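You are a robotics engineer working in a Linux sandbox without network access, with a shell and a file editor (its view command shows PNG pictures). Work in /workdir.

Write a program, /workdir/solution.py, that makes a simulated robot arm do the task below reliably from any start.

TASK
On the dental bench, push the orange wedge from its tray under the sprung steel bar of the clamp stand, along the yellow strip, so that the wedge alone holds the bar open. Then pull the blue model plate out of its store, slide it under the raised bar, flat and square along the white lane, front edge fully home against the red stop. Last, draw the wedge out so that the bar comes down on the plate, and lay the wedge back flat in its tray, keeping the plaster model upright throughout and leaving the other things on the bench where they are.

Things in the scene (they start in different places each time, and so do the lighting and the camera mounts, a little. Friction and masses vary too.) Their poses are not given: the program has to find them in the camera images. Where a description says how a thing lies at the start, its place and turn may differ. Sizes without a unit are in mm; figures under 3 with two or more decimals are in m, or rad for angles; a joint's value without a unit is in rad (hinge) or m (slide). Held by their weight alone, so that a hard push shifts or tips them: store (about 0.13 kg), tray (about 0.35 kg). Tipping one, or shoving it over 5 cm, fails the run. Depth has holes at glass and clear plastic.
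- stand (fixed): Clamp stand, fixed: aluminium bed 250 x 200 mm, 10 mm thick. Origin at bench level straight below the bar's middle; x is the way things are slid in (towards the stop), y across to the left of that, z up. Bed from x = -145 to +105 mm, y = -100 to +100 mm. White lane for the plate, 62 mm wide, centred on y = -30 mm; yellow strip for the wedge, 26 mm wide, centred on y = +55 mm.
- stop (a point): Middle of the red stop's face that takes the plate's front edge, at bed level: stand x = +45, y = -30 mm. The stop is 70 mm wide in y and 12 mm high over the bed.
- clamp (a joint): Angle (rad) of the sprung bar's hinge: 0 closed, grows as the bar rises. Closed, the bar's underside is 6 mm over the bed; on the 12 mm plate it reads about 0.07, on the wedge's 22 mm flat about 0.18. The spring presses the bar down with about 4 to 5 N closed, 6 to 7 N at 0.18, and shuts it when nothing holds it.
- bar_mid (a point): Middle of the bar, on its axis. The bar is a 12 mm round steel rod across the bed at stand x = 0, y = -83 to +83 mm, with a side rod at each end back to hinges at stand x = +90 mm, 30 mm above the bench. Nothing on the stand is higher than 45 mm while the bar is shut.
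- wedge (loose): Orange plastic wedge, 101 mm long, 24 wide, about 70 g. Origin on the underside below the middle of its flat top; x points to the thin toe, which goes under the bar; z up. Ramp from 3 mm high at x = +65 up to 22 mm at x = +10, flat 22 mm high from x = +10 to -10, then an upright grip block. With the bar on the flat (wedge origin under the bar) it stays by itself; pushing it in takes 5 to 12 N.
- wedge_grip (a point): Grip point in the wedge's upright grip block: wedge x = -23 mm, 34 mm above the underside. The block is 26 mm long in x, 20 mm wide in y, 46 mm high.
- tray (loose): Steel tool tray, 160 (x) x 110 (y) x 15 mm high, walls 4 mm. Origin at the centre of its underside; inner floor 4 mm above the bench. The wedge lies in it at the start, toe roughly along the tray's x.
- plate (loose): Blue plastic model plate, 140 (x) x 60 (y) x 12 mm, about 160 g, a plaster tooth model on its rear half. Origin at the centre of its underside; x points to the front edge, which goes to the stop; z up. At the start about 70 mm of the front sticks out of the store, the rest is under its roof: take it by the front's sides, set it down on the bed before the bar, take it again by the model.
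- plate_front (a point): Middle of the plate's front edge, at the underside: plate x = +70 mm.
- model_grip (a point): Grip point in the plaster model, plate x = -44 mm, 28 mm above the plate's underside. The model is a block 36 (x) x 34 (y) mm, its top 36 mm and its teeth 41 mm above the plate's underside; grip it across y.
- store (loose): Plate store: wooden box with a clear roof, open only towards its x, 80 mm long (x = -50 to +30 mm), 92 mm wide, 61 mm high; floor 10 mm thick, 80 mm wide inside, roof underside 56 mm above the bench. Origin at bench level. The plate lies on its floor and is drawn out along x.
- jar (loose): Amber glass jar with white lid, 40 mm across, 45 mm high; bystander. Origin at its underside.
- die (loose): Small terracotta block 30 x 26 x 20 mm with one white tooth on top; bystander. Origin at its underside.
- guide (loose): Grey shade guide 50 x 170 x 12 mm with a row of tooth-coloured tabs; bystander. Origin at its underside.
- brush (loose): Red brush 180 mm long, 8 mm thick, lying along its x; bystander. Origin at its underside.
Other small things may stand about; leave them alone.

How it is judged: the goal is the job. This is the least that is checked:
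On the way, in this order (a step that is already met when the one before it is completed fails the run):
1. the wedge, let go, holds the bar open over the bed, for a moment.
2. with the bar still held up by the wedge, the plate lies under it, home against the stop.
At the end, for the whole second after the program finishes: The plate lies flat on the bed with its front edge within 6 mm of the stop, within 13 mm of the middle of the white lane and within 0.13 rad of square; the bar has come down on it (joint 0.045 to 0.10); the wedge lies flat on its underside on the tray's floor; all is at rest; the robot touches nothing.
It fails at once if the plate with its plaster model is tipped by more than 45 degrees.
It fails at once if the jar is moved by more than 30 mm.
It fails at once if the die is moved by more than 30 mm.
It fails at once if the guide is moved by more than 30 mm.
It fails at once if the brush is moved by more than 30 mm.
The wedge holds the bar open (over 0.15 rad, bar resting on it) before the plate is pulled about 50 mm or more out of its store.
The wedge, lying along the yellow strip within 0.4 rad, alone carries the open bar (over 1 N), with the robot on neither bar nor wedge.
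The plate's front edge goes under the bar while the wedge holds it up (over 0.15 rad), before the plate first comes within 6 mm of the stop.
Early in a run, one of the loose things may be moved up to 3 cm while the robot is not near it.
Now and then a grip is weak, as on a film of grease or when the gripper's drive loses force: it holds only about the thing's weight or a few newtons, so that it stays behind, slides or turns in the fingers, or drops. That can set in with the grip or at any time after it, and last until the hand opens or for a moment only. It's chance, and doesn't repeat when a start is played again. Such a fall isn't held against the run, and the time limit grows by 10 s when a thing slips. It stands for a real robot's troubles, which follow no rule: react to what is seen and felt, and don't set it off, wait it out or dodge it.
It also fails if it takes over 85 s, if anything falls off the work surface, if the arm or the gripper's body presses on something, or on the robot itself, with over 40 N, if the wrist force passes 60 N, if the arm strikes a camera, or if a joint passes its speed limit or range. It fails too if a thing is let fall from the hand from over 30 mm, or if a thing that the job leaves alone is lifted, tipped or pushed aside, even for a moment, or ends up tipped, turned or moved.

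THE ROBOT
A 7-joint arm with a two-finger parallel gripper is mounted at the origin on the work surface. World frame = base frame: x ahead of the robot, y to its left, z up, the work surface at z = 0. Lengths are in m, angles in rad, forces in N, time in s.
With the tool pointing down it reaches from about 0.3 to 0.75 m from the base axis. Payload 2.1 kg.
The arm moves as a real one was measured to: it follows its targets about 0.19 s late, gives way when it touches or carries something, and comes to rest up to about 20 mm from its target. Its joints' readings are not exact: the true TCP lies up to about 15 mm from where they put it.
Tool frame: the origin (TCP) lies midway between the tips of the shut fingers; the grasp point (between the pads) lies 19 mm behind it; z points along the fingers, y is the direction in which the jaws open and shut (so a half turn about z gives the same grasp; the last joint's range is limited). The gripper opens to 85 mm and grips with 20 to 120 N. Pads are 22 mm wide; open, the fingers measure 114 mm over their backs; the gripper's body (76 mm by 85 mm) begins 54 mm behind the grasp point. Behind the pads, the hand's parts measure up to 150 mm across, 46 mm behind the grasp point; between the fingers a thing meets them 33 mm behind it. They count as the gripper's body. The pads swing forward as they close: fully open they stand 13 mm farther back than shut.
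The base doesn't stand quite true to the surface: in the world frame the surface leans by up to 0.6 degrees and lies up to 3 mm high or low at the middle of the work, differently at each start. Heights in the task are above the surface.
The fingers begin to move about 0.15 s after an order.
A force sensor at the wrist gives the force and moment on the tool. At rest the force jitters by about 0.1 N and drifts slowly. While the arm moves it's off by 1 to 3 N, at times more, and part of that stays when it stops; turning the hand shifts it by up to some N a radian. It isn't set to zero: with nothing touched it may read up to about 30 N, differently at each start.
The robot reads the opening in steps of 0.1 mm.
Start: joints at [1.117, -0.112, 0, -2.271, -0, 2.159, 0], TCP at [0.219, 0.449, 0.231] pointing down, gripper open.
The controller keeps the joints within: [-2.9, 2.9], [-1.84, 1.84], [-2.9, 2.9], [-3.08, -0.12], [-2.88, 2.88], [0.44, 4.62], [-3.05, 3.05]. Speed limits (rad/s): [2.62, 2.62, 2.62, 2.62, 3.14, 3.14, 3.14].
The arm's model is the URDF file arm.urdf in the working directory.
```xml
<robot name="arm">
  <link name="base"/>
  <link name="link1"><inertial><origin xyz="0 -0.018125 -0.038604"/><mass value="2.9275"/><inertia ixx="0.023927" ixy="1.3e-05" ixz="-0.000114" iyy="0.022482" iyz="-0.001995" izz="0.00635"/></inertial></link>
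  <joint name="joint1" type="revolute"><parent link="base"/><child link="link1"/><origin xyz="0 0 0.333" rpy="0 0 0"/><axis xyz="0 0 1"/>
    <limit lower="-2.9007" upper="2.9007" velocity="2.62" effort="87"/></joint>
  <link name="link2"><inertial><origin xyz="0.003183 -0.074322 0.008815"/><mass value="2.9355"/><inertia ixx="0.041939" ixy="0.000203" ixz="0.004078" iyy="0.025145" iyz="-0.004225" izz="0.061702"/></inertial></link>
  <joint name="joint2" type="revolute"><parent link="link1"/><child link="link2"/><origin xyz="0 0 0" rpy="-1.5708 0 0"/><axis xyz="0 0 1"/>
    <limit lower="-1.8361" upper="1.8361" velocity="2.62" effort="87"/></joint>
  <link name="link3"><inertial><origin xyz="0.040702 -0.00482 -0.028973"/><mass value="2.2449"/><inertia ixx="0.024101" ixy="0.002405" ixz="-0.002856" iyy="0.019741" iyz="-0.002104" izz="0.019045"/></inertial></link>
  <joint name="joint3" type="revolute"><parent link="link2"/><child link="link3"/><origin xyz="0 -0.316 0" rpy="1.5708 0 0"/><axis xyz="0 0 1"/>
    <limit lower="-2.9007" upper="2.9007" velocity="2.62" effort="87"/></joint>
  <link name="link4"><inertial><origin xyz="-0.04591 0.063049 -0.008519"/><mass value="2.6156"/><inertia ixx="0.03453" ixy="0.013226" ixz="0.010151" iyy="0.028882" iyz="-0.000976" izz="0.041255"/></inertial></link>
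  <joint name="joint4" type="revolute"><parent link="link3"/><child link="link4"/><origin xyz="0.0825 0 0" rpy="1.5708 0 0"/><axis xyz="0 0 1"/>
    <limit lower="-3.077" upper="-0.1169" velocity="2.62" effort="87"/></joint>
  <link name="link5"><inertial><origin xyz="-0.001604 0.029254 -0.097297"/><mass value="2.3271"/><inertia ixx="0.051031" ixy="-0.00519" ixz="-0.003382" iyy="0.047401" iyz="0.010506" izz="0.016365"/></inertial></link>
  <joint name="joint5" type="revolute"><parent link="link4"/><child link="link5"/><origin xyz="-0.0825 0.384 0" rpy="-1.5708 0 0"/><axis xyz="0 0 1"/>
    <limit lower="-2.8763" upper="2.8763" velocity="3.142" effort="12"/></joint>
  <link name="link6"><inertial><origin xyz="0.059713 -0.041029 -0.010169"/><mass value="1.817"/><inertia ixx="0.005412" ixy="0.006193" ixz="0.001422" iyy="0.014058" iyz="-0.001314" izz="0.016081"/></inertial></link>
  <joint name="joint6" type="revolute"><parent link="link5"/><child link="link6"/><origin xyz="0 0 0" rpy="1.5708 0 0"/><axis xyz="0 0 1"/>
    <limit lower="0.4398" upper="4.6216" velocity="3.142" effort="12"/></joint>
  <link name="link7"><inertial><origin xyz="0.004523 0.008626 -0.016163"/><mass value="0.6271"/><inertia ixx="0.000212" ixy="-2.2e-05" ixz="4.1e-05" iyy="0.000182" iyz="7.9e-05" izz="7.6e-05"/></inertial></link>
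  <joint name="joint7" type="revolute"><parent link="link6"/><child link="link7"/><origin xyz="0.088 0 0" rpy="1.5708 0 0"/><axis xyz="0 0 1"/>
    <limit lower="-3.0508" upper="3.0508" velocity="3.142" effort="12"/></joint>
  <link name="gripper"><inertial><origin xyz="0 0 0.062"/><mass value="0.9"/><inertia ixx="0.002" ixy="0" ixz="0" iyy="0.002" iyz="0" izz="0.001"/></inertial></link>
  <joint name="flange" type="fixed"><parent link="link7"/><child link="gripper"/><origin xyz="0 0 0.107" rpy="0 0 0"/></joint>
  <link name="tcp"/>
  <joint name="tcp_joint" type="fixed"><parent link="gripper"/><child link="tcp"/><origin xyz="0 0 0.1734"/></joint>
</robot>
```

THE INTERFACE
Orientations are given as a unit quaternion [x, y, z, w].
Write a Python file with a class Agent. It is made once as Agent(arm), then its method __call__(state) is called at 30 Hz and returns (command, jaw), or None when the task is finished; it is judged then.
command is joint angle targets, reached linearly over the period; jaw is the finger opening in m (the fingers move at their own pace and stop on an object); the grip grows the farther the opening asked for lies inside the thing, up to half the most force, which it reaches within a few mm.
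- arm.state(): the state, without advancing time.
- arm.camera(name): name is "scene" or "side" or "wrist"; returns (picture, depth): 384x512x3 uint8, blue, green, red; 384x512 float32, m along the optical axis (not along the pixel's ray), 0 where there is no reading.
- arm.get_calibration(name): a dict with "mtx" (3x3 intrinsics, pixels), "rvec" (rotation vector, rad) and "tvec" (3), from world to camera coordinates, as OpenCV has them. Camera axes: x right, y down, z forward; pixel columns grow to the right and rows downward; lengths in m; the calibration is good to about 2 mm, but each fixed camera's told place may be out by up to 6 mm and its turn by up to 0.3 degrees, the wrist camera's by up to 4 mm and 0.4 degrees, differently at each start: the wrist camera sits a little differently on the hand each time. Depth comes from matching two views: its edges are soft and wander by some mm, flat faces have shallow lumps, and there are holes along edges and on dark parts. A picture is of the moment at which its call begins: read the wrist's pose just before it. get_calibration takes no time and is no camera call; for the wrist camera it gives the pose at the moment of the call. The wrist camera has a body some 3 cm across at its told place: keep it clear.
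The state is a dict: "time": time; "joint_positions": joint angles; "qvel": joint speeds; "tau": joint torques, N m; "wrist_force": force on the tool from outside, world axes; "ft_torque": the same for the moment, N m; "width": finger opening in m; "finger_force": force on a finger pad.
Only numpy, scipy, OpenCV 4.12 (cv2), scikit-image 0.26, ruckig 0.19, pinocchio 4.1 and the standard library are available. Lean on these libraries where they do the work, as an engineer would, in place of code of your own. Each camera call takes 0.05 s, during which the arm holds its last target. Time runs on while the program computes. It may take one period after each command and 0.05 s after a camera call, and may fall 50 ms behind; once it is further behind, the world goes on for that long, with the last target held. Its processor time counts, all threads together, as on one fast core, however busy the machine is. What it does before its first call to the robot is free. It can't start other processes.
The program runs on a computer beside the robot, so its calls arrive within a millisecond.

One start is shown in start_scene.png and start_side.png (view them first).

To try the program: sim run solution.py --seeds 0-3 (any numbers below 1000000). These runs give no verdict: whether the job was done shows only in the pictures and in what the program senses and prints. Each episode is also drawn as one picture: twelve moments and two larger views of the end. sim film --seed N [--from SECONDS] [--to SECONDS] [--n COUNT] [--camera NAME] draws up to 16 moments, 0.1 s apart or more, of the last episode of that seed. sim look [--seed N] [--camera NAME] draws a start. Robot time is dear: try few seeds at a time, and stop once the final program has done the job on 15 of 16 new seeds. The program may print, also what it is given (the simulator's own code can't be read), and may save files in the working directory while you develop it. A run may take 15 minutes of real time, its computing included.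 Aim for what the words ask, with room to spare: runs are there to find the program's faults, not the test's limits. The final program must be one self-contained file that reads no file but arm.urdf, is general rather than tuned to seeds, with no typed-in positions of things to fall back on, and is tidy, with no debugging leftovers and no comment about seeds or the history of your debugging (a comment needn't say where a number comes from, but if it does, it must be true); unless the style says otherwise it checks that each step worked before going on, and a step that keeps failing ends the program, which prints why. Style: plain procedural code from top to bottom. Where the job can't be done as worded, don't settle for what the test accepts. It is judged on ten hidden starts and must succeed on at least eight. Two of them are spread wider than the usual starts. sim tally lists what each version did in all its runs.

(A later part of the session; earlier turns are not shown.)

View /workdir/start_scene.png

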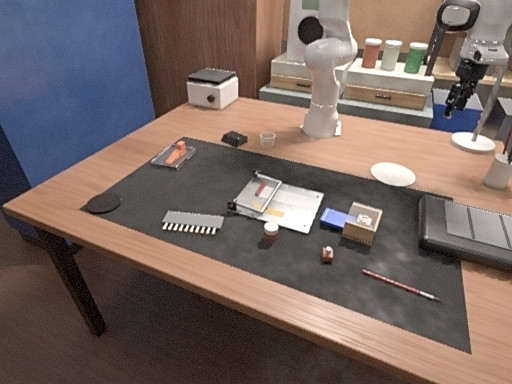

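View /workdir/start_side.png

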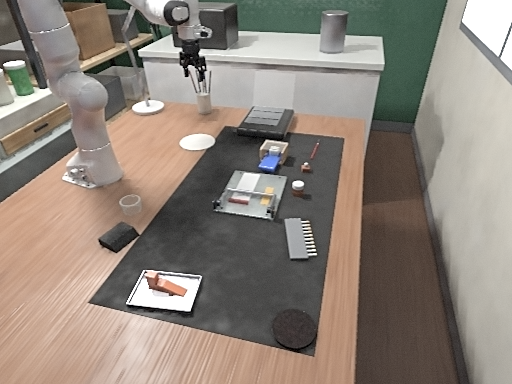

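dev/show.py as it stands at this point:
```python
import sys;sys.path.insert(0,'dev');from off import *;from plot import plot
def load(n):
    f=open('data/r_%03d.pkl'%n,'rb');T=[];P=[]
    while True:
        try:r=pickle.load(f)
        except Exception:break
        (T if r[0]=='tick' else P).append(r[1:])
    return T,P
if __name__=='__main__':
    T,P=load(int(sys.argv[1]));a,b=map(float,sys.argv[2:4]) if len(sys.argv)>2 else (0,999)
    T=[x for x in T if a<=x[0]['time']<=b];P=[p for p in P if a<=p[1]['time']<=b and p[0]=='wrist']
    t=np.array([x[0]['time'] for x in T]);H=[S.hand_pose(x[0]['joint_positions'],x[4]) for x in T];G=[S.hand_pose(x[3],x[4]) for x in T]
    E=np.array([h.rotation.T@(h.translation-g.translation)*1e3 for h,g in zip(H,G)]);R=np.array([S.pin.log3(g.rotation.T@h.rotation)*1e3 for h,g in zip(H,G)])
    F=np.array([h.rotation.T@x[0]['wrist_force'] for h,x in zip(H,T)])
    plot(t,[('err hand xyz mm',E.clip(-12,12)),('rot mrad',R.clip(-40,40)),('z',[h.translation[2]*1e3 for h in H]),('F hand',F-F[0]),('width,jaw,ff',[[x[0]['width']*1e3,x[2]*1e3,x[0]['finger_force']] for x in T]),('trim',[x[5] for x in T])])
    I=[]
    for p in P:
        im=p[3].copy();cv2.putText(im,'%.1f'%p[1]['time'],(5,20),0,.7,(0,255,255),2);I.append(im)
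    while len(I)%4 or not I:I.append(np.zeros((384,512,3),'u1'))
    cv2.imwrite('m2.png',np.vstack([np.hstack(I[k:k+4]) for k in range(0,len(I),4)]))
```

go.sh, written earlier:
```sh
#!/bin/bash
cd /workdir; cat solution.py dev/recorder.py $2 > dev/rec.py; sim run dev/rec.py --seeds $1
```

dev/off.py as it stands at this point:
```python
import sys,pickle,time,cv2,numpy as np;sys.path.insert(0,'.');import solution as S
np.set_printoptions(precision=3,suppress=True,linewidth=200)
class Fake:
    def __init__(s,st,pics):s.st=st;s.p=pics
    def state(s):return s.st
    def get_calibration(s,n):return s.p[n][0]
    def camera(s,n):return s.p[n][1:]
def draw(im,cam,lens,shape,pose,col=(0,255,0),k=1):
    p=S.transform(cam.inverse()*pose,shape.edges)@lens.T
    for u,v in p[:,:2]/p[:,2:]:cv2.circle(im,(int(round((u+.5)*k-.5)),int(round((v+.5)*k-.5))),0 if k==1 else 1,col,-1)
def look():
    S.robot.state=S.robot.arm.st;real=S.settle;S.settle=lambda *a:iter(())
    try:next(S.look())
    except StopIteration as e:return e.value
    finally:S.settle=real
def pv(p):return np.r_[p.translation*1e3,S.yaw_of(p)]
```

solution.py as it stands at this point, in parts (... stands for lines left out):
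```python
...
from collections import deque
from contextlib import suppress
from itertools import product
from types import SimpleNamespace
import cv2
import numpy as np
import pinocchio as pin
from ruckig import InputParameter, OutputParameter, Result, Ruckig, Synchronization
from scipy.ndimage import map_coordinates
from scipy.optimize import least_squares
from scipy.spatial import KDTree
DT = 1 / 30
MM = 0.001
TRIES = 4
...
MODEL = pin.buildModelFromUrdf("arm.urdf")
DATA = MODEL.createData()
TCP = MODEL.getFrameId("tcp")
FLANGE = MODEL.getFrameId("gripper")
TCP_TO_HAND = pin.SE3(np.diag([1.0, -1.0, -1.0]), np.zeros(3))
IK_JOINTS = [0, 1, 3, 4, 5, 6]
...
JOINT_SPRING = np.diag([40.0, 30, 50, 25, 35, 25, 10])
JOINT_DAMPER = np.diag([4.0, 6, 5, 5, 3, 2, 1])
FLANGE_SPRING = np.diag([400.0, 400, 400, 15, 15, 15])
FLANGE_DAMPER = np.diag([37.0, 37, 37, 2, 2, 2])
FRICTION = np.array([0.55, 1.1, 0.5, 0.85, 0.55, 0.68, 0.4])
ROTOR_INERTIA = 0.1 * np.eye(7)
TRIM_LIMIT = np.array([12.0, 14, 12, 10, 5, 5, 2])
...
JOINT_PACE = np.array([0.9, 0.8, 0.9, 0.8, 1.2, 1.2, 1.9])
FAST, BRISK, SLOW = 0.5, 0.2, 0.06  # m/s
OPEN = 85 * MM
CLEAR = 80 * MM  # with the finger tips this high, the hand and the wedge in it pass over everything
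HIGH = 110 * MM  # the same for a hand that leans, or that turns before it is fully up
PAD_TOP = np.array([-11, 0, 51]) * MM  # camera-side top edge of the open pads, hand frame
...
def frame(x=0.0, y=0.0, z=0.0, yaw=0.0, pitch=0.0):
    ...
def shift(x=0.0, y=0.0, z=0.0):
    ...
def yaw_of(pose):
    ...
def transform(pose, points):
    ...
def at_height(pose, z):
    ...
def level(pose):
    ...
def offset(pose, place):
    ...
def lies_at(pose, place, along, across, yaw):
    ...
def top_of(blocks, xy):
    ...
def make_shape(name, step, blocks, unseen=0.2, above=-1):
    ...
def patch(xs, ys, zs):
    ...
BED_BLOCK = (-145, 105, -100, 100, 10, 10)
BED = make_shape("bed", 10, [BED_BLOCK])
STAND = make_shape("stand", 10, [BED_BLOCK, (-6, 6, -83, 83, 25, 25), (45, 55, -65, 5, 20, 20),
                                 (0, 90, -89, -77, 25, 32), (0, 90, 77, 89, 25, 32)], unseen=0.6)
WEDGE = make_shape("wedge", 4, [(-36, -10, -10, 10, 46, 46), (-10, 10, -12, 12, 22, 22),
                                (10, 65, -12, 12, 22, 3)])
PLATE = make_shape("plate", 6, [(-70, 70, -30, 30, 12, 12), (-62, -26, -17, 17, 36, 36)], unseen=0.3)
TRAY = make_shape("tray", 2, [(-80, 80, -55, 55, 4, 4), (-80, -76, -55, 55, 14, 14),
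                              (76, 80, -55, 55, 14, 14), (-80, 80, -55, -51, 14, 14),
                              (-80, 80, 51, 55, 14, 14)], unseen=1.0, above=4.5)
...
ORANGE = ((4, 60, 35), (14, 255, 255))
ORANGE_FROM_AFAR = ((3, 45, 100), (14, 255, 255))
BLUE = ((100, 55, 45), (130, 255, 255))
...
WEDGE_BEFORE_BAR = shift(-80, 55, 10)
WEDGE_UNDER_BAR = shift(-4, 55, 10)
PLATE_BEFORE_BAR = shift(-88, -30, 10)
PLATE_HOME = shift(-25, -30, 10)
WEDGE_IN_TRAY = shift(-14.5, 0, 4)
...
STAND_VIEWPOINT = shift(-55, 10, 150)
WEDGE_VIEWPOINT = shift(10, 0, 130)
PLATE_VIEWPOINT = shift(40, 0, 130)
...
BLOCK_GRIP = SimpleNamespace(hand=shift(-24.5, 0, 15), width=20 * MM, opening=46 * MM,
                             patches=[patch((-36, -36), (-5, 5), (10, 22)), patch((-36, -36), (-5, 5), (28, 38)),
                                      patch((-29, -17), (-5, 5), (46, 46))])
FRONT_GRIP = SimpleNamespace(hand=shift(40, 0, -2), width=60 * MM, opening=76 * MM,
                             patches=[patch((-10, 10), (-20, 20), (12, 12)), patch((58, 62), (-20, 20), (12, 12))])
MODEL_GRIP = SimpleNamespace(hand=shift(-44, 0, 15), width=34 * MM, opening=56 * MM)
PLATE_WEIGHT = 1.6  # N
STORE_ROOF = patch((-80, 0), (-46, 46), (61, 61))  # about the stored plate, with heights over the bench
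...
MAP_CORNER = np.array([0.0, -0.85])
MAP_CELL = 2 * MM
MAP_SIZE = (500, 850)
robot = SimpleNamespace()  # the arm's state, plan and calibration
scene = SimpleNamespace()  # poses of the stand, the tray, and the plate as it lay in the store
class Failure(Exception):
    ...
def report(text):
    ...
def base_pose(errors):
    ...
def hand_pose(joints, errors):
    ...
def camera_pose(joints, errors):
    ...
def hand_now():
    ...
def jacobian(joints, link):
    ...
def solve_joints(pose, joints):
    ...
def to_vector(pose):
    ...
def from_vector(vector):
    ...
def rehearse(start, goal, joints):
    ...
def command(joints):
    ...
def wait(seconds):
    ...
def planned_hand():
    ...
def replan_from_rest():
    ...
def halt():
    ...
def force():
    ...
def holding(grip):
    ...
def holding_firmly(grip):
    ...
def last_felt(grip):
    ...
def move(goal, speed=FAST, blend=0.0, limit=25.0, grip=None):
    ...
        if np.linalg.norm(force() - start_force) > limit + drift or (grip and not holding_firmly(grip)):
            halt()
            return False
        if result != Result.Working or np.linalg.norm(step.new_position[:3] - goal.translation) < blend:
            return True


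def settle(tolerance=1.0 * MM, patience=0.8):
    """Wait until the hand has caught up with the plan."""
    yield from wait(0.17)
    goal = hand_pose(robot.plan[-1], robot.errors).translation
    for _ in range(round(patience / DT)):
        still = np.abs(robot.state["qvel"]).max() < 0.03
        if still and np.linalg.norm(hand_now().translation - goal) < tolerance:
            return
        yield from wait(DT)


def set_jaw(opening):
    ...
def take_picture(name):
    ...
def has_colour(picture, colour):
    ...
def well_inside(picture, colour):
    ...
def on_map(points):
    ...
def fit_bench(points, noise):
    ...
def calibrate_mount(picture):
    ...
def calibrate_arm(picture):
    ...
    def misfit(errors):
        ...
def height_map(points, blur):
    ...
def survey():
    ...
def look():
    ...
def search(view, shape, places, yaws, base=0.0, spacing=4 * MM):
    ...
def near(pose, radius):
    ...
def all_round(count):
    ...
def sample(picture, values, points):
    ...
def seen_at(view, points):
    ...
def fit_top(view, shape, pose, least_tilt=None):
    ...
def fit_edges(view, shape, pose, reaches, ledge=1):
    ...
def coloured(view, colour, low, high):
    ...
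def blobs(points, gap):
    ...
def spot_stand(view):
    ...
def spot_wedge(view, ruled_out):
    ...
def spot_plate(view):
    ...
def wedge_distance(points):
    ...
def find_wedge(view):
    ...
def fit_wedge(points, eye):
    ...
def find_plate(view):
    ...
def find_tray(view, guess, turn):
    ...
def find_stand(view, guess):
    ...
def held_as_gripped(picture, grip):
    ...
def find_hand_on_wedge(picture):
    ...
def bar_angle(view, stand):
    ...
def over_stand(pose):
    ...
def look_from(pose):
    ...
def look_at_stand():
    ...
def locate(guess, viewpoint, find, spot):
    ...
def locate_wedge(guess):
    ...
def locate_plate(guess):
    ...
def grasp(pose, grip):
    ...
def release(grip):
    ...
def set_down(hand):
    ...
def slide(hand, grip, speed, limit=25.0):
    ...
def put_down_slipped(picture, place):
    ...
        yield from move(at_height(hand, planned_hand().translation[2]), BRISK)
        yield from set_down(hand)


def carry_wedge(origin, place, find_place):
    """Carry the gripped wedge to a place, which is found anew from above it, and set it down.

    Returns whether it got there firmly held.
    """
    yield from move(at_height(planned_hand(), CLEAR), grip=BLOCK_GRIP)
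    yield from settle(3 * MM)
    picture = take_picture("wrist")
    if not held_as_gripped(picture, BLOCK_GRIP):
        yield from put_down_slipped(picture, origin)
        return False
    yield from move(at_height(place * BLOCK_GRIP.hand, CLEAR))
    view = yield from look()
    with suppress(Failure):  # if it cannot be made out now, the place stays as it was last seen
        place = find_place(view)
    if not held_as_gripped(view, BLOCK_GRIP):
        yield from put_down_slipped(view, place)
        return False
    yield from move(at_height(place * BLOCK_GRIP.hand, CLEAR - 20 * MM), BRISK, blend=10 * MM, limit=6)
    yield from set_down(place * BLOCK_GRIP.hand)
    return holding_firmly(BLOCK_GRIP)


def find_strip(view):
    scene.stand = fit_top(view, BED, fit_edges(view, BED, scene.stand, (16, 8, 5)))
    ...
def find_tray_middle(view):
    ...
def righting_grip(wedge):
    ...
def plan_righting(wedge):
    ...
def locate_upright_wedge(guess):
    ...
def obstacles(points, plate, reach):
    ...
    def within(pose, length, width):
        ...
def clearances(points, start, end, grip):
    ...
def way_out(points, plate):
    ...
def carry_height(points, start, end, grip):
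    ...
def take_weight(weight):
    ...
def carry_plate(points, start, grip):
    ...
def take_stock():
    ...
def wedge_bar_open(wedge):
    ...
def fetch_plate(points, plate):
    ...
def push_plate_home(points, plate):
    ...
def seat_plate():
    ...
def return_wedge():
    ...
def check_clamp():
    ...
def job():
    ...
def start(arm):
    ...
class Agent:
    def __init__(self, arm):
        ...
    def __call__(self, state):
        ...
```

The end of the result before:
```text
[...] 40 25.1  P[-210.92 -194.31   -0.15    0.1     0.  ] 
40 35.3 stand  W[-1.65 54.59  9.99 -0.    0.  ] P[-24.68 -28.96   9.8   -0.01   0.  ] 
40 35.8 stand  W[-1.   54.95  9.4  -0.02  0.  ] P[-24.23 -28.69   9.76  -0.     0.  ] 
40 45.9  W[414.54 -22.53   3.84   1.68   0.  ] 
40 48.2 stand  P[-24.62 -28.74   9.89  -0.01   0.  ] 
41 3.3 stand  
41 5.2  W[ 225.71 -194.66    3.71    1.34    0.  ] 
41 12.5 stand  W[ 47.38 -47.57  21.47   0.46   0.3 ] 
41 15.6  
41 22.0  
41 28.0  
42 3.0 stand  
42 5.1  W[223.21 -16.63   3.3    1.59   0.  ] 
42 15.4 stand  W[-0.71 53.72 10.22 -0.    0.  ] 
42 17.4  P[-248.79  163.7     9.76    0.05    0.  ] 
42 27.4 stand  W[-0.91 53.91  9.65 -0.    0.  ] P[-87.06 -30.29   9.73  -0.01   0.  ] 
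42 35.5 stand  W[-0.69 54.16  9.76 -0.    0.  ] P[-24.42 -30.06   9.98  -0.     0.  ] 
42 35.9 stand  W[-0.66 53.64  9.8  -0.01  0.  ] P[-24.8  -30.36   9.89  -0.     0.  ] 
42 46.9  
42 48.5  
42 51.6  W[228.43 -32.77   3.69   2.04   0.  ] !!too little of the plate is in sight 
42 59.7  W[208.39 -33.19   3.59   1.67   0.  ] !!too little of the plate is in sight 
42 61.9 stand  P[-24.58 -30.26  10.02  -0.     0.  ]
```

```bash
cd /workdir && sed 's/^_CASES = .*/_CASES = [(1, 190, 0.4, .004)]/' dev/injC.py > dev/injD.py && sed 's/^_CASES = .*/_CASES = [(2, 170, 0.4, .004)]/' dev/injC.py > dev/injE.py && (bash dev/go.sh 41; sim tally | tail -2; bash dev/go.sh 42 dev/injD.py; bash dev/go.sh 43 dev/injE.py; sim tally | tail -4) 2>&1 | tee log7.txt; python3 dev/show.py 39 6 16
```

View /workdir/m.png

```text
seed 41: ran (48.28 s, 0.85 s of it while the program computed)
  peaks (forces smoothed over 0.04 s; joint_speed as a share of its limit): {'wrist_N': 7.73, 'joint_speed': 0.6}
  printed:
    record 43
     15.3 s  the wedge holds the bar open at 0.17 rad
     26.5 s  the plate lies 62 mm from home
     34.2 s  the plate is home against the stop
     44.7 s  the wedge lies in its tray
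     46.9 s  done: bar at 0.062 rad, plate -0.3 mm from the stop, -0.5 mm and -0.001 rad off the lane
seed 41 drawn, picture: /workdir/pics/film_54_41.png
1 run
version 14, dev/rec.py: 1 runs, on seeds 41; peak wrist force 8 N, highest fall 0 mm, largest shift of a thing to be left alone 0 mm
The program as it stands hasn't run.
seed 42: ran (67.85 s, 0.83 s of it while the program computed)
  peaks (forces smoothed over 0.04 s; joint_speed as a share of its limit): {'wrist_N': 6.67, 'joint_speed': 0.6}
  printed:
    record 44
    case (1, 190, 0.4, 0.004)
    let go at 9.3
     10.6 s  the grip has given way
     14.3 s  the wedge has fallen over
     25.1 s  the wedge does not hold the bar open yet
     35.6 s  the wedge holds the bar open at 0.17 rad
     46.3 s  the plate lies 61 mm from home
     53.6 s  the plate is home against the stop
     64.4 s  the wedge lies in its tray
     66.4 s  done: bar at 0.062 rad, plate -1.2 mm from the stop, 0.4 mm and 0.005 rad off the lane
seed 42 drawn, picture: /workdir/pics/film_55_42.png
1 run
seed 43: ran (48.02 s, 0.65 s of it while the program computed)
  peaks (forces smoothed over 0.04 s; joint_speed as a share of its limit): {'wrist_N': 8.34, 'joint_speed': 0.59}
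  printed:
    record 45
    case (2, 170, 0.4, 0.004)
     15.5 s  the wedge holds the bar open at 0.17 rad
    let go at 23.3
     25.8 s  the plate lies 196 mm from home
     34.3 s  the plate is home against the stop
     44.7 s  the wedge lies in its tray
     46.6 s  done: bar at 0.063 rad, plate -0.5 mm from the stop, -0.6 mm and -0.004 rad off the lane
seed 43 drawn, picture: /workdir/pics/film_56_43.png
1 run
version 14, dev/rec.py: 1 runs, on seeds 41; peak wrist force 8 N, highest fall 0 mm, largest shift of a thing to be left alone 0 mm
version 15, dev/rec.py: 1 runs, on seeds 42; peak wrist force 7 N, highest fall 22 mm, largest shift of a thing to be left alone 0 mm
version 16, dev/rec.py: 1 runs, on seeds 43; peak wrist force 8 N, highest fall 4 mm, largest shift of a thing to be left alone 0 mm
The program as it stands hasn't run.
```

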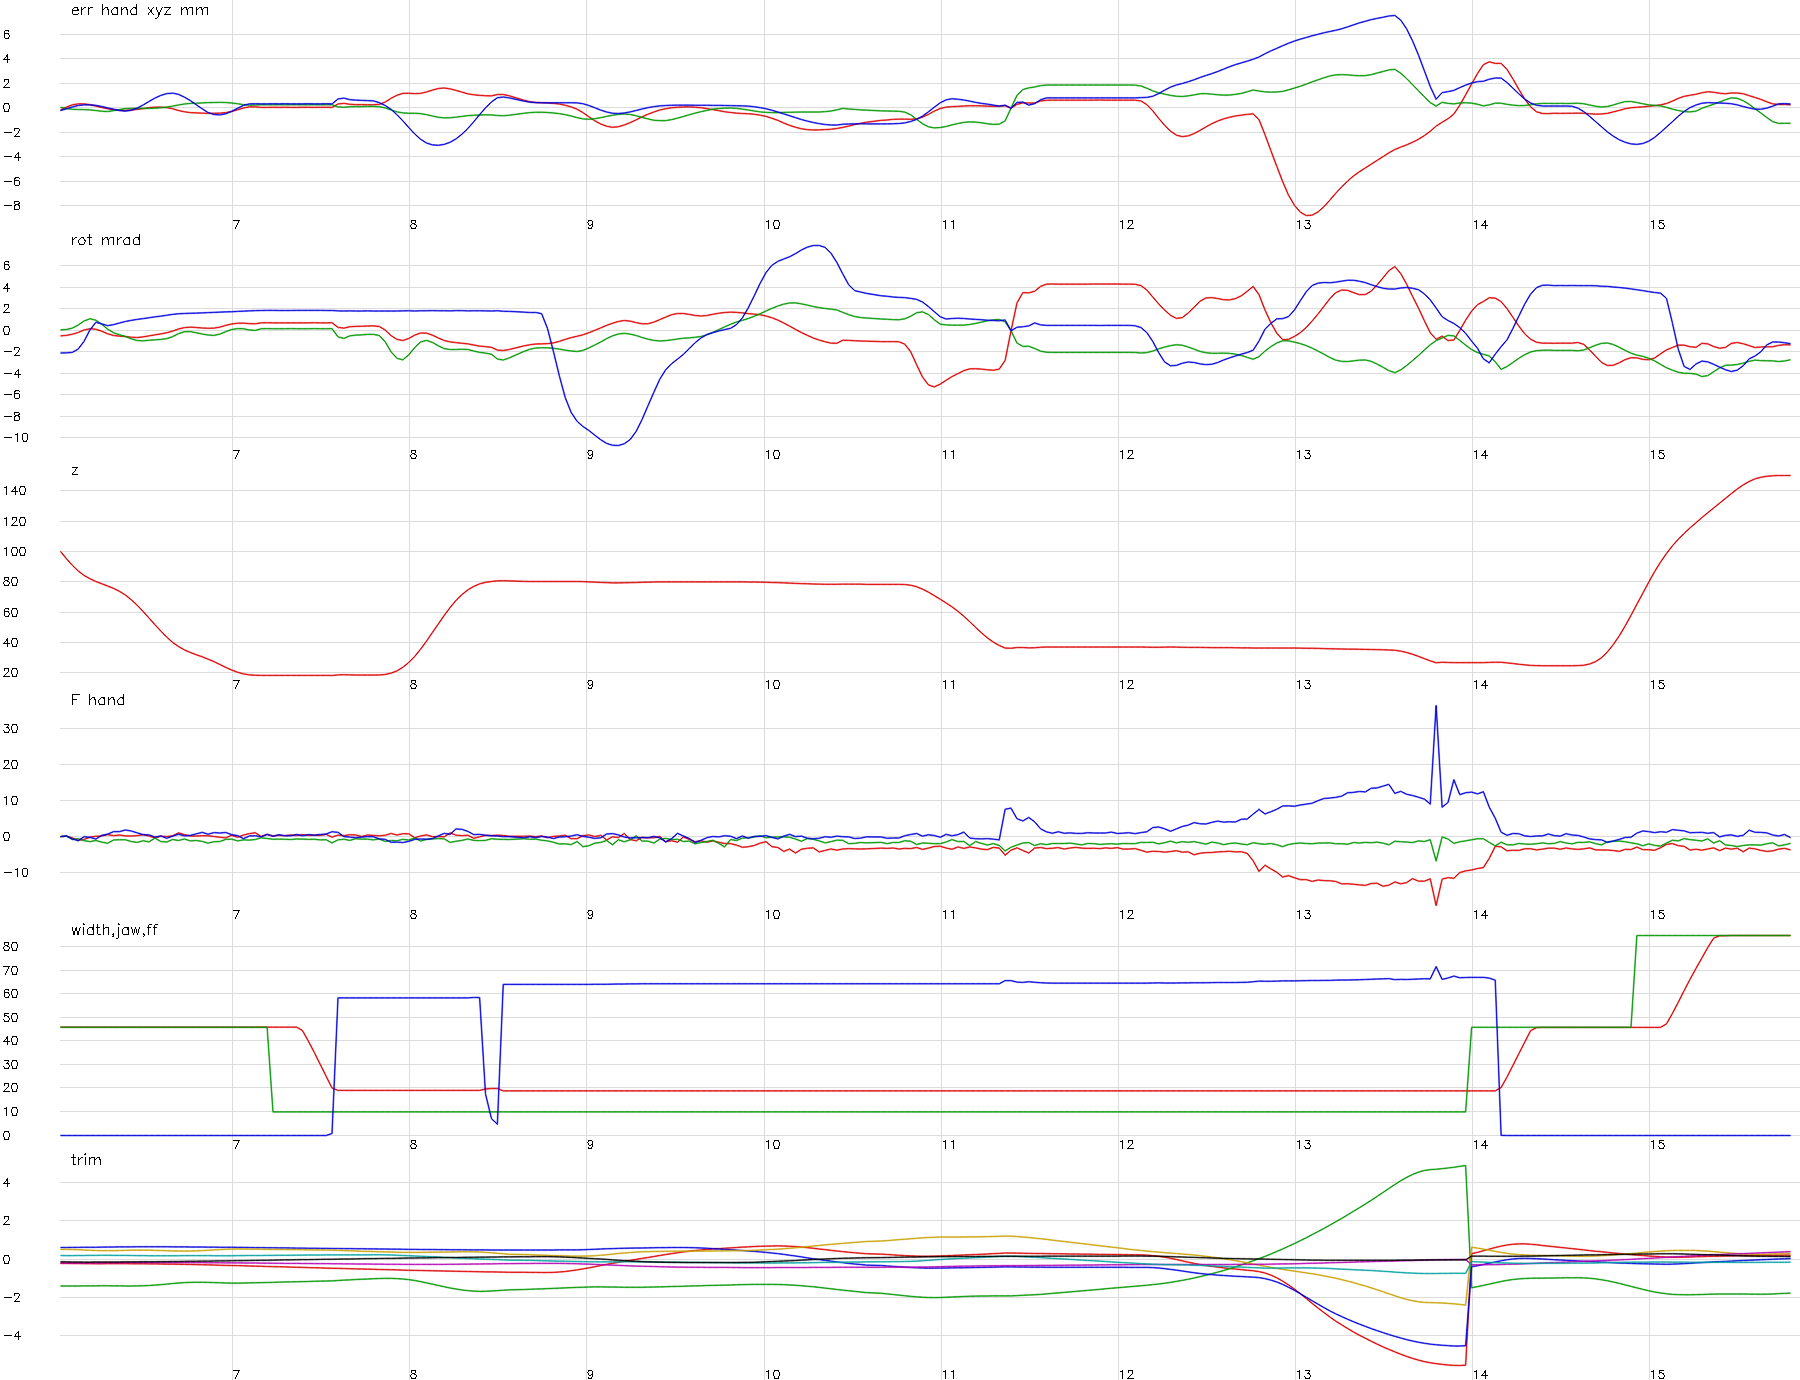

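```bash
cd /workdir && python3 - <<'E'
exec(open('dev/ed.py').read())
rep('''    yield from set_down(place * BLOCK_GRIP.hand)
    return holding_firmly(BLOCK_GRIP)
''','''    yield from set_down(place * BLOCK_GRIP.hand)
    if offset(hand_now(), place * BLOCK_GRIP.hand)[2] > 5:
        report("the wedge touched down early")
        return False
    return holding_firmly(BLOCK_GRIP)
''')
rep("Returns whether it got there firmly held.","Returns whether it stands there, still held as it was gripped.")
save()
E
cat > dev/t18.py <<'E'
import sys;sys.path.insert(0,'dev');from show import *
for n in [16,17,18,19,20,21,22,23,25,26,27,28,36,37,38,39,40,42,43,44,45]:
    T,P=load(n);t0=[p[1]['time'] for p in P if p[0]=='wrist' and p[1]['width']<.025][1]
    print(n,[round(S.hand_pose(x[0]['joint_positions'],x[4]).translation[2]*1e3,1) for x in T if t0+1.2<x[0]['time']<t0+2.2][::6],end='; ')
E
python3 dev/t18.py; echo; awk 'length>118{print FNR": "length}' solution.py; sed -n '/-- looking for things/,$p' solution.py
```

```text
16 [np.float64(25.1), np.float64(25.1), np.float64(24.9), np.float64(24.9), np.float64(24.9)]; 17 [np.float64(24.8), np.float64(24.8), np.float64(24.8), np.float64(24.8), np.float64(24.9)]; 18 [np.float64(25.1), np.float64(25.0), np.float64(24.5), np.float64(24.4), np.float64(24.8)]; 19 [np.float64(24.8), np.float64(25.0), np.float64(25.9), np.float64(25.0), np.float64(24.5)]; 20 [np.float64(24.8), np.float64(24.8), np.float64(24.7), np.float64(24.7), np.float64(25.0)]; 21 [np.float64(30.6), np.float64(30.6), np.float64(30.6), np.float64(30.5), np.float64(30.4)]; 22 [np.float64(30.8), np.float64(30.8), np.float64(30.7), np.float64(30.4), np.float64(30.2)]; 23 [np.float64(24.8), np.float64(24.6), np.float64(24.5), np.float64(24.5), np.float64(24.7)]; 25 [np.float64(24.9), np.float64(24.9), np.float64(24.8), np.float64(24.8), np.float64(24.8)]; 26 [np.float64(24.9), np.float64(25.0), np.float64(25.4), np.float64(24.8), np.float64(24.9)]; 27 [np.float64(25.3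), np.float64(25.3), np.float64(25.2), np.float64(25.2), np.float64(25.3)]; 28 [np.float64(24.8), np.float64(24.7), np.float64(24.7), np.float64(24.7), np.float64(24.8)]; 36 [np.float64(24.8), np.float64(24.8), np.float64(25.1), np.float64(25.3), np.float64(24.7)]; 37 [np.float64(24.7), np.float64(24.6), np.float64(24.6), np.float64(24.6), np.float64(24.6)]; 38 [np.float64(24.8), np.float64(24.7), np.float64(24.7), np.float64(24.7), np.float64(24.7)]; 39 [np.float64(37.3), np.float64(37.3), np.float64(37.1), np.float64(37.1), np.float64(36.9)]; 40 [np.float64(24.7), np.float64(24.4), np.float64(24.2), np.float64(24.2), np.float64(24.4)]; 42 [np.float64(24.5), np.float64(24.7), np.float64(25.5), np.float64(24.6), np.float64(24.4)]; 43 [np.float64(24.6), np.float64(24.8), np.float64(25.4), np.float64(24.6), np.float64(24.5)]; 44 [np.float64(112.7), np.float64(117.1), np.float64(120.9), np.float64(125.1), np.float64(129.1)]; 45 [np.float64(24.8), np.float64(25.1), np.float64(24.8), np.float64(24.6), np.float64(24.7)]; 
# ---------------------------------------------------------------- looking for things


def look_from(pose):
    robot.jaw = OPEN
    if not (yield from move(pose)):
        raise Failure("the hand ran into something")
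    return (yield from look())


def look_at_stand():
    view = yield from look_from(level(scene.stand) * STAND_VIEWPOINT)
    scene.stand = find_stand(view, scene.stand)
    return view


def locate(guess, viewpoint, find, spot):
    """Find a thing with the wrist camera; if it is not at the guess, ask the fixed cameras where to look."""
    ruled_out, spotted = [], guess is None
    for tries_left in (3, 2, 1, 0):
        if guess is None:
            guess = spot(survey(), ruled_out)
        if over_stand(guess):
            view = yield from look_at_stand()
        else:
            view = yield from look_from(level(guess) * viewpoint)
        try:
            pose = find(view)
        except Failure:
            if not tries_left:
                raise
            if spotted:
                ruled_out.append(guess)
            guess, spotted = None, True
            continue
        x, y, _, yaw, _ = offset(level(pose), level(guess))
        well_seen = over_stand(pose) if over_stand(guess) else np.hypot(x, y) < 45 and not over_stand(pose)
        if well_seen or not tries_left:
            return view, pose
        guess = at_height(frame(*pose.translation, yaw_of(guess) if abs(yaw) > 1 else yaw_of(pose)), 0.0)


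def locate_wedge(guess):
    return locate(guess, WEDGE_VIEWPOINT, find_wedge, spot_wedge)


def locate_plate(guess):
    return locate(guess, PLATE_VIEWPOINT, find_plate, lambda view, _: spot_plate(view))


# ---------------------------------------------------------------- handling things


def grasp(pose, grip):
    """Come down on a thing and grip it; return whether it is in the hand."""
    hand = pose * grip.hand
    robot.jaw = grip.opening
    yield from move(at_height(hand, CLEAR), blend=8 * MM)
    if not ((yield from move(hand * shift(z=15), BRISK, blend=8 * MM, limit=8))
            and (yield from move(hand, SLOW, limit=8))):
        report("the fingers met something on the way down")
        return False
    yield from settle()
    yield from set_jaw(grip.width - 10 * MM)
    if not holding_firmly(grip):
        report(f"poor grip: {robot.state['width'] / MM:.0f} mm wide, {robot.state['finger_force']:.0f} N")
    return holding_firmly(grip)


def release(grip):
    yield from set_jaw(grip.opening)
    yield from move(at_height(planned_hand(), HIGH), blend=25 * MM)


def set_down(hand):
    """Lower the hand to a pose, or until what it holds touches down."""
    if (yield from move(frame(z=12 * MM) * hand, BRISK, blend=6 * MM, limit=6)):
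        yield from move(frame(z=0.3 * MM) * hand, SLOW, limit=4)
    yield from settle(patience=0.4)


def slide(hand, grip, speed, limit=25.0):
    """Push or pull along the hand's x until it gets to the pose or is stopped, then stop pushing."""
    trim = robot.trim
    direction = np.sign(offset(hand, planned_hand())[0])
    if (yield from move(hand, speed, limit=limit, grip=grip)):
        for _ in range(30):
            if direction * offset(hand, hand_now())[0] < 1:
                break
            yield from wait(DT)
    robot.trim = trim


def put_down_slipped(picture, place):
    """Stand a wedge that has moved in the fingers on a place, tilting the hand to make up for it."""
    hand = find_hand_on_wedge(picture)
    if hand is not None:
        pitch = np.clip(pin.rpy.matrixToRpy(hand.rotation)[1], -0.6, 0.6)
        hand = place * frame(*(hand * shift(z=19)).translation, pitch=pitch) * shift(z=-19)
        yield from move(at_height(hand, planned_hand().translation[2]), BRISK)
        yield from set_down(hand)


def carry_wedge(origin, place, find_place):
    """Carry the gripped wedge to a place, which is found anew from above it, and set it down.

    Returns whether it stands there, still held as it was gripped.
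    """
    yield from move(at_height(planned_hand(), CLEAR), grip=BLOCK_GRIP)
    yield from settle(3 * MM)
    picture = take_picture("wrist")
    if not held_as_gripped(picture, BLOCK_GRIP):
        yield from put_down_slipped(picture, origin)
        return False
    yield from move(at_height(place * BLOCK_GRIP.hand, CLEAR))
    view = yield from look()
    with suppress(Failure):  # if it cannot be made out now, the place stays as it was last seen
        place = find_place(view)
    if not held_as_gripped(view, BLOCK_GRIP):
        yield from put_down_slipped(view, place)
        return False
    yield from move(at_height(place * BLOCK_GRIP.hand, CLEAR - 20 * MM), BRISK, blend=10 * MM, limit=6)
    yield from set_down(place * BLOCK_GRIP.hand)
    if offset(hand_now(), place * BLOCK_GRIP.hand)[2] > 5:
        report("the wedge touched down early")
        return False
    return holding_firmly(BLOCK_GRIP)


def find_strip(view):
    scene.stand = fit_top(view, BED, fit_edges(view, BED, scene.stand, (16, 8, 5)))
    return scene.stand * WEDGE_BEFORE_BAR


def find_tray_middle(view):
    scene.tray = find_tray(view, scene.tray, 0.3)
    return scene.tray * WEDGE_IN_TRAY


def righting_grip(wedge):
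    """For a fallen wedge: the hand's pose on its block, the block's width there, and how to stand it.

    The hand leans one way while the wedge lies and the other way once it stands. From its side
    the wedge is stood on one edge of its underside and settles the last bit by itself.
    """
    up = wedge.rotation[2]
    if abs(up[1]) > 0.6:
        side = np.sign(up[1])
        hand = from_vector([-23 * MM, -4 * MM * side, 35 * MM, -1.1 * side, 0, 0]) * frame(yaw=np.pi / 2)
        return hand, 26 * MM, from_vector([0, 0, 3.5 * MM, 0.3 * side, 0, 0])
    if up[2] > -0.4:
        return shift(-26, 0, 26) * frame(pitch=np.arctan2(up[0], up[2]) / 2), 20 * MM, frame()
    raise Failure("the wedge lies upside down")


def plan_righting(wedge):
    """The grip and the place in the tray with which the arm stands a fallen wedge up most easily."""
    hand, width, stance = righting_grip(wedge)
    best = (np.inf, None, None)
    for hand_turn, tray_turn in product((0, np.pi), repeat=2):
        grip = SimpleNamespace(hand=hand * frame(yaw=hand_turn), width=width, opening=width + 24 * MM)
        place = scene.tray * frame(yaw=tray_turn) * WEDGE_IN_TRAY * stance
        pick, put = wedge * grip.hand, place * grip.hand
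        cost, start, joints = 0.0, robot.path.current_position, robot.plan[-1]
        for pose in (at_height(pick, CLEAR), pick, at_height(pick, HIGH), at_height(put, HIGH), put,
                     at_height(put, HIGH), level(place) * WEDGE_VIEWPOINT):
            goal = to_vector(pose)
            time, joints = rehearse(start, goal, joints)
            cost, start = cost + time + 100 * abs(offset(from_vector(goal), pose)[3]), goal
        if cost < best[0]:
            best = (cost, grip, place)
    if best[1] is None:
        raise Failure("the arm cannot reach the fallen wedge in a way that stands it up")
    return best[1:]


def locate_upright_wedge(guess):
    """Find the wedge; if it has fallen over, stand it up in the tray first."""
    for _ in range(TRIES):
        view, wedge = yield from locate_wedge(guess)
        if wedge.rotation[2, 2] > 0.8:
            return view, wedge
        report("the wedge has fallen over")
        grip, place = plan_righting(wedge)
        guess = wedge
        if (yield from grasp(wedge, grip)):
            yield from move(at_height(planned_hand(), HIGH), blend=20 * MM)
            yield from move(at_height(place * grip.hand, HIGH), blend=10 * MM)
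            yield from set_down(place * grip.hand)
            guess = last_felt(grip)
        yield from release(grip)
    raise Failure("the wedge could not be stood up")


def obstacles(points, plate, reach):
    """The points within reach that a plate carried low would strike, but for the bed, the store and itself."""
    def within(pose, length, width):
        x, y, _ = np.abs(transform(level(pose).inverse(), points)).T
        return (x < length / 2 * MM) & (y < width / 2 * MM)

    points = points[(points[:, 2] > 12 * MM) & (np.linalg.norm(points - plate.translation, axis=1) < reach)]
    bed = within(scene.stand * shift(-20), 280, 230) & (points[:, 2] < 22 * MM)
    points = points[~(bed | within(scene.stored * shift(-40), 115, 130) | within(plate, 170, 95))]
    return points[KDTree(points).query_ball_point(points, 7 * MM, return_length=True) > 7]  # strays are sparse


def clearances(points, start, end, grip):
    """How far each point stays from the gripped plate and the fingers on a straight move between two poses."""
    gaps = []
    for hand in np.linspace(*(to_vector(level(pose) * grip.hand) for pose in (start, end)), 16):
        x, y, _ = transform(grip.hand * from_vector(hand).inverse(), points).T
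        gaps.append(np.maximum(np.abs(x) - 70 * MM, np.abs(y) - 30 * MM))
        gaps.append(np.maximum(np.abs(x - grip.hand.translation[0]), np.abs(y) - grip.width / 2) - 16 * MM)
    return np.min(gaps, axis=0)


def way_out(points, plate):
    """Where to draw the plate to: straight ahead, or veering within the store's play to miss what stands there."""
    points = obstacles(points, plate, 220 * MM)
    options = []
    for veer in np.linspace(-0.5, 0.5, 11):
        end = level(scene.stored) * shift(20 + 20 * abs(veer)) * frame(yaw=veer) * shift(70)
        gap = clearances(points, plate, end, FRONT_GRIP).min(initial=15 * MM)
        options.append((gap - abs(veer) * 10 * MM, gap, end))
    _, gap, end = max(options, key=lambda option: option[0])
    if gap < -8 * MM:
        raise Failure("something stands in the plate's way out of the store")
    return end


def carry_height(points, start, end, grip):
    """A height for the plate's underside that clears the bed and whatever stands between two poses."""
    points = obstacles(points, start, np.linalg.norm(end.translation - start.translation) + 120 * MM)
    in_the_way = points[clearances(points, start, end, grip) < 15 * MM]
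    height = np.percentile(in_the_way[:, 2], 95) + 15 * MM if len(in_the_way) > 20 else 18 * MM
    store = transform(scene.stored, STORE_ROOF)
    if clearances(store, start, end, grip).min() < 6 * MM:
        height = max(height, STORE_ROOF[0, 2] + 12 * MM)
    return height


def take_weight(weight):
    """Add the torques that carry a load, so that the arm does not sag under it."""
    robot.trim = robot.trim + weight * jacobian(robot.plan[-1], TCP)[2]


def carry_plate(points, start, grip):
    """Bring the gripped plate low over the bench into line with the lane and set it down before the bar.

    Returns whether it got there.
    """
    place = scene.stand * PLATE_BEFORE_BAR
    entry = place * shift(-40)
    height = carry_height(points, start, entry, grip)
    for pose, blend in ((level(start), 4 * MM), (entry, 12 * MM)):
        if not (yield from move(at_height(pose, height) * grip.hand, BRISK, blend=blend, limit=10)):
            yield from set_down(at_height(planned_hand(), grip.hand.translation[2]))
            return False
    if holding(grip):
        yield from set_down(place * grip.hand)
    return holding(grip)


# ---------------------------------------------------------------- the job


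def take_stock():
    """Calibrate, find the stand, the plate and the tray, and return the wedge's pose."""
    picture = take_picture("wrist")
    calibrate_mount(picture)
    calibrate_arm(picture)
    bench = survey()
    scene.stand = spot_stand(bench)
    scene.stored = spot_plate(bench)
    wedge = spot_wedge(bench, [])
    yield from look_at_stand()
    view, wedge = yield from locate_wedge(wedge)
    tray = find_tray(view, wedge * WEDGE_IN_TRAY.inverse(), 0.7)
    facing_base = tray.rotation[:, 0] @ tray.translation < 0
    scene.tray = tray * frame(yaw=np.pi) if facing_base else tray
    return wedge


def wedge_bar_open(wedge):
    """Bring the wedge onto the yellow strip and push it in until the bar rests on its flat."""
    for _ in range(TRIES):
        if (yield from grasp(wedge, BLOCK_GRIP)):
            on_strip = lies_at(wedge, scene.stand * WEDGE_BEFORE_BAR * shift(40), 52, 6, 0.15)
            if not on_strip:
                on_strip = yield from carry_wedge(wedge, scene.stand * WEDGE_BEFORE_BAR, find_strip)
            if on_strip:
                yield from slide(scene.stand * WEDGE_UNDER_BAR * BLOCK_GRIP.hand * shift(z=0.3), BLOCK_GRIP, 0.04)
            wedge = last_felt(BLOCK_GRIP)
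        yield from release(BLOCK_GRIP)
        view, wedge = yield from locate_upright_wedge(wedge)
        if lies_at(wedge, scene.stand * WEDGE_UNDER_BAR * shift(2), 7, 6, 0.15):
            angle = bar_angle(view, scene.stand)
            if angle > 0.16:
                report(f"the wedge holds the bar open at {angle:.2f} rad")
                return
        report("the wedge does not hold the bar open yet")
    raise Failure("the wedge could not be pushed under the bar")


def fetch_plate(points, plate):
    """Draw the plate out of the store by its front and lay it before the bar; return where to look for it."""
    end = way_out(points, plate)
    if not (yield from grasp(plate, FRONT_GRIP)):
        return plate
    take_weight(PLATE_WEIGHT)
    # Nose up, the front clears the stand's bed while the model stays below the roof.
    lifted, drawn = (at_height(level(pose), scene.stored.translation[2] + rise) * frame(pitch=-0.03)
                     for pose, rise in ((plate, 3.5 * MM), (end, 6 * MM)))
    yield from move(lifted * FRONT_GRIP.hand, SLOW)
    yield from settle(patience=0.5)
    if not (yield from move(drawn * FRONT_GRIP.hand, 0.08, limit=8, grip=FRONT_GRIP)):
        report("the plate caught on something, or the grip gave way")
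        return last_felt(FRONT_GRIP)
    yield from settle(2 * MM)
    if not held_as_gripped(take_picture("wrist"), FRONT_GRIP):
        return pin.SE3.Interpolate(plate, drawn, 0.5)
    yield from carry_plate(points, drawn, FRONT_GRIP)
    return last_felt(FRONT_GRIP)


def push_plate_home(points, plate):
    """Take the plate by the model and slide it to the stop; return where to look for it."""
    if not (yield from grasp(plate, MODEL_GRIP)):
        return plate
    start, home = scene.stand * PLATE_BEFORE_BAR, scene.stand * PLATE_HOME
    if lies_at(plate, start * shift(25), 45, 15, 0.25):
        squared = start * shift(min(offset(plate, start)[0], 50))
        yield from move(squared * MODEL_GRIP.hand * shift(z=0.3), SLOW, limit=10)
    elif not (yield from carry_plate(points, plate, MODEL_GRIP)):
        return last_felt(MODEL_GRIP)
    if (yield from move(home * MODEL_GRIP.hand * shift(-5, 0, 0.3), SLOW, 3 * MM, limit=10, grip=MODEL_GRIP)):
        yield from slide(home * MODEL_GRIP.hand * shift(5, 0, 0.3), MODEL_GRIP, 0.015, limit=4)
    return home


def seat_plate():
    """Move the plate on from wherever it is seen to lie, until it is home."""
    bench = survey()
    view, plate = yield from locate_plate(scene.stored)
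    scene.stored = plate
    points = np.vstack([bench.points, view.points[::3, ::3].reshape(-1, 3)])
    for _ in range(TRIES + 1):
        x, y, *_ = offset(plate, scene.stored)
        if x < 80 and abs(y) < 50:
            guess = yield from fetch_plate(points, plate)
            yield from release(FRONT_GRIP)
        else:
            guess = yield from push_plate_home(points, plate)
            yield from release(MODEL_GRIP)
        view, plate = yield from locate_plate(guess)
        if over_stand(plate) and bar_angle(view, scene.stand) < 0.15:
            raise Failure("the bar came down before the plate was home")
        if lies_at(plate, scene.stand * PLATE_HOME, 2.5, 5, 0.05):
            report("the plate is home against the stop")
            return
        report(f"the plate lies {np.hypot(*offset(plate, scene.stand * PLATE_HOME)[:2]):.0f} mm from home")
    raise Failure("the plate could not be brought home")


def return_wedge():
    """Draw the wedge out from under the bar and lay it in the middle of the tray."""
    _, wedge = yield from locate_upright_wedge(scene.stand * WEDGE_UNDER_BAR)
    for _ in range(TRIES):
        if (yield from grasp(wedge, BLOCK_GRIP)):
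            clear = True
            if lies_at(wedge, scene.stand * WEDGE_BEFORE_BAR * shift(50), 47, 20, 0.4):
                wedge = scene.stand * WEDGE_BEFORE_BAR
                yield from slide(wedge * BLOCK_GRIP.hand * shift(z=0.3), BLOCK_GRIP, SLOW)
                yield from settle(3 * MM)
                clear = held_as_gripped(take_picture("wrist"), BLOCK_GRIP)
            if clear:
                yield from carry_wedge(wedge, scene.tray * WEDGE_IN_TRAY, find_tray_middle)
            wedge = last_felt(BLOCK_GRIP)
        yield from release(BLOCK_GRIP)
        view, wedge = yield from locate_upright_wedge(wedge)
        if np.linalg.norm(wedge.translation - scene.tray.translation) < 60 * MM:
            find_tray_middle(view)
        if any(lies_at(wedge, scene.tray * frame(yaw=turn) * WEDGE_IN_TRAY, 20, 20, 0.3) for turn in (0, np.pi)):
            report("the wedge lies in its tray")
            return
        report("the wedge is not in its tray yet")
    raise Failure("the wedge could not be put back in its tray")


def check_clamp():
    view = yield from look_at_stand()
    angle, plate = bar_angle(view, scene.stand), find_plate(view)
    x, y, _, yaw, _ = offset(plate, scene.stand * PLATE_HOME)
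    state = f"bar at {angle:.3f} rad, plate {-x:.1f} mm from the stop, {y:.1f} mm and {yaw:.3f} rad off the lane"
    if not (0.045 < angle < 0.10 and lies_at(plate, scene.stand * PLATE_HOME, 4, 8, 0.08)):
        raise Failure(f"the plate is not clamped as it should be: {state}")
    report(f"done: {state}")


def job():
    wedge = yield from take_stock()
    yield from wedge_bar_open(wedge)
    yield from seat_plate()
    yield from return_wedge()
    yield from check_clamp()


def start(arm):
    robot.arm = arm
    robot.state = arm.state()
    robot.errors = np.zeros(13)
    robot.certainty = np.diag(1 / np.array([0.01] * 7 + [0.004] * 3 + [0.006, 0.006, 0.004]))
    robot.plan = deque([robot.state["joint_positions"]] * 6, maxlen=6)
    robot.forces = deque(maxlen=3)
    robot.trim = np.zeros(7)
    robot.jaw = OPEN
    robot.planner = Ruckig(6, DT)
    robot.path = InputParameter(6)
    robot.path.synchronization = Synchronization.Phase


class Agent:
    def __init__(self, arm):
        start(arm)
        self.commands = job()

    def __call__(self, state):
        robot.state = state
        robot.forces.append(state["wrist_force"])
        if state["finger_force"] > 0.5:
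            robot.joints_when_felt = state["joint_positions"]
        try:
            return next(self.commands, None)
        except Failure as failure:
            report(f"giving up: {failure}")
            return None
```

```bash
cd /workdir && python3 - <<'E'
exec(open('dev/ed.py').read())
rep("yield from move(frame(z=0.3 * MM) * hand, SLOW, limit=4)","yield from move(frame(z=0.3 * MM) * hand, SLOW, limit=6)")
rep('''def settle(tolerance''','''def travel(goal, speed=FAST, blend=0.0):
    """A move through free air."""
    if not (yield from move(goal, speed, blend)):
        raise Failure("the hand ran into something")


def settle(tolerance''')
rep('''    if not (yield from move(pose)):
        raise Failure("the hand ran into something")
''','''    yield from travel(pose)
''')
rep("yield from move(at_height(hand, CLEAR), blend=8 * MM)","yield from travel(at_height(hand, CLEAR), blend=8 * MM)")
rep("yield from move(at_height(hand, planned_hand().translation[2]), BRISK)","yield from travel(at_height(hand, planned_hand().translation[2]), BRISK)")
rep("yield from move(at_height(place * BLOCK_GRIP.hand, CLEAR))","yield from travel(at_height(place * BLOCK_GRIP.hand, CLEAR))")
rep("yield from move(at_height(planned_hand(), HIGH), blend=20 * MM)","yield from travel(at_height(planned_hand(), HIGH), blend=20 * MM)")
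rep("yield from move(at_height(place * grip.hand, HIGH), blend=10 * MM)","yield from travel(at_height(place * grip.hand, HIGH), blend=10 * MM)")
rep("yield from move(at_height(planned_hand(), HIGH), blend=25 * MM)","yield from travel(at_height(planned_hand(), HIGH), blend=25 * MM)")
rep('''    ruled_out, spotted = [], guess is None
    for tries_left in (3, 2, 1, 0):
        if guess is None:
            guess = spot(survey(), ruled_out)
''','''    ruled_out, spotted = [], False
    for tries_left in reversed(range(TRIES)):
''')
rep("            guess, spotted = None, True\n","            guess, spotted = spot(survey(), ruled_out), True\n")
rep('''    robot.forces = deque(maxlen=3)
''','''    robot.forces = deque(maxlen=3)
    robot.joints_when_felt = robot.state["joint_positions"]
''')
rep('''"""The points within reach that a plate carried low would strike, but for the bed, the store and itself."""''','''"""The nearby points that a plate carried low would strike, leaving out the bed, the store and the plate."""''')
save()
E
python3 -c "import solution" && rm -rf __pycache__ && sim run solution.py --seeds 100-107 2>&1 | tee log8.txt; sim tally | tail -2
```

```text
seed 100: ran (50.81 s, 1.27 s of it while the program computed)
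  peaks (forces smoothed over 0.04 s; joint_speed as a share of its limit): {'wrist_N': 7.64, 'joint_speed': 0.6}
  printed:
     16.9 s  the wedge holds the bar open at 0.17 rad
     27.2 s  the plate lies 63 mm from home
     35.4 s  the plate is home against the stop
     47.0 s  the wedge lies in its tray
     49.3 s  done: bar at 0.061 rad, plate -0.2 mm from the stop, -0.0 mm and -0.002 rad off the lane
seed 101: ran (47.18 s, 1.65 s of it while the program computed)
  peaks (forces smoothed over 0.04 s; joint_speed as a share of its limit): {'wrist_N': 8.21, 'joint_speed': 0.6}
  printed:
     16.0 s  the wedge holds the bar open at 0.17 rad
     26.2 s  the plate lies 62 mm from home
     33.0 s  the plate is home against the stop
     43.5 s  the wedge lies in its tray
     45.7 s  done: bar at 0.063 rad, plate 0.0 mm from the stop, 0.7 mm and 0.009 rad off the lane
seed 102: ran (48.78 s, 0.95 s of it while the program computed)
  peaks (forces smoothed over 0.04 s; joint_speed as a share of its limit): {'wrist_N': 6.83, 'joint_speed': 0.61}
  printed:
     16.7 s  the wedge holds the bar open at 0.17 rad
     26.9 s  the plate lies 63 mm from home
     34.0 s  the plate is home against the stop
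     44.8 s  the wedge lies in its tray
     47.3 s  done: bar at 0.059 rad, plate -0.3 mm from the stop, 1.5 mm and 0.004 rad off the lane
seed 103: ran (48.13 s, 1.29 s of it while the program computed)
  peaks (forces smoothed over 0.04 s; joint_speed as a share of its limit): {'wrist_N': 9.95, 'joint_speed': 0.54}
  printed:
     16.1 s  the wedge holds the bar open at 0.17 rad
     26.7 s  the plate lies 61 mm from home
     34.0 s  the plate is home against the stop
     44.4 s  the wedge lies in its tray
     46.7 s  done: bar at 0.060 rad, plate -0.6 mm from the stop, 0.7 mm and 0.006 rad off the lane
seed 104: ran (51.51 s, 0.94 s of it while the program computed)
  peaks (forces smoothed over 0.04 s; joint_speed as a share of its limit): {'wrist_N': 7.91, 'joint_speed': 0.6}
  printed:
     15.8 s  the wedge holds the bar open at 0.17 rad
     26.3 s  the plate lies 62 mm from home
     32.5 s  the plate is home against the stop
     36.7 s  the grip has given way
     38.5 s  the wedge is not in its tray yet
     47.8 s  the wedge lies in its tray
     50.0 s  done: bar at 0.062 rad, plate 0.3 mm from the stop, 1.1 mm and 0.004 rad off the lane
seed 105: ran (54.6 s, 1.25 s of it while the program computed)
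  peaks (forces smoothed over 0.04 s; joint_speed as a share of its limit): {'wrist_N': 7.1, 'joint_speed': 0.6}
  printed:
     15.8 s  the wedge holds the bar open at 0.17 rad
     22.7 s  the grip has slipped
     25.3 s  the plate lies 291 mm from home
     35.1 s  the plate is home against the stop
     39.1 s  the grip has given way
     41.0 s  the wedge is not in its tray yet
     51.0 s  the wedge lies in its tray
     53.1 s  done: bar at 0.059 rad, plate 0.7 mm from the stop, 3.1 mm and 0.009 rad off the lane
seed 106: ran (53.23 s, 1.05 s of it while the program computed)
  peaks (forces smoothed over 0.04 s; joint_speed as a share of its limit): {'wrist_N': 8.5, 'joint_speed': 0.6}
  printed:
     16.8 s  the wedge holds the bar open at 0.17 rad
     21.6 s  the plate caught on something, or the grip gave way
     23.1 s  the plate lies 264 mm from home
     32.0 s  the plate lies 62 mm from home
     39.3 s  the plate is home against the stop
     49.6 s  the wedge lies in its tray
     51.8 s  done: bar at 0.060 rad, plate -0.3 mm from the stop, 1.6 mm and 0.002 rad off the lane
seed 107: ran (53.99 s, 0.91 s of it while the program computed)
  peaks (forces smoothed over 0.04 s; joint_speed as a share of its limit): {'wrist_N': 8.36, 'joint_speed': 0.61}
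  printed:
     12.9 s  the wedge touched down early
     14.8 s  the wedge does not hold the bar open yet
     21.0 s  the wedge holds the bar open at 0.17 rad
     32.4 s  the plate lies 62 mm from home
     39.5 s  the plate is home against the stop
     50.2 s  the wedge lies in its tray
     52.5 s  done: bar at 0.062 rad, plate -0.5 mm from the stop, 1.5 mm and 0.003 rad off the lane
seed 100 drawn, picture: /workdir/pics/film_64_100.png
seed 101 drawn, picture: /workdir/pics/film_64_101.png
seed 102 drawn, picture: /workdir/pics/film_64_102.png
seed 103 drawn, picture: /workdir/pics/film_64_103.png
seed 104 drawn, picture: /workdir/pics/film_64_104.png
seed 105 drawn, picture: /workdir/pics/film_64_105.png
seed 106 drawn, picture: /workdir/pics/film_64_106.png
seed 107 drawn, picture: /workdir/pics/film_64_107.png
8 run
version 16, dev/rec.py: 1 runs, on seeds 43; peak wrist force 8 N, highest fall 4 mm, largest shift of a thing to be left alone 0 mm
version 17, solution.py as it stands: 8 runs, on seeds 100-107; peak wrist force 10 N, highest fall 3 mm, largest shift of a thing to be left alone 0 mm
```

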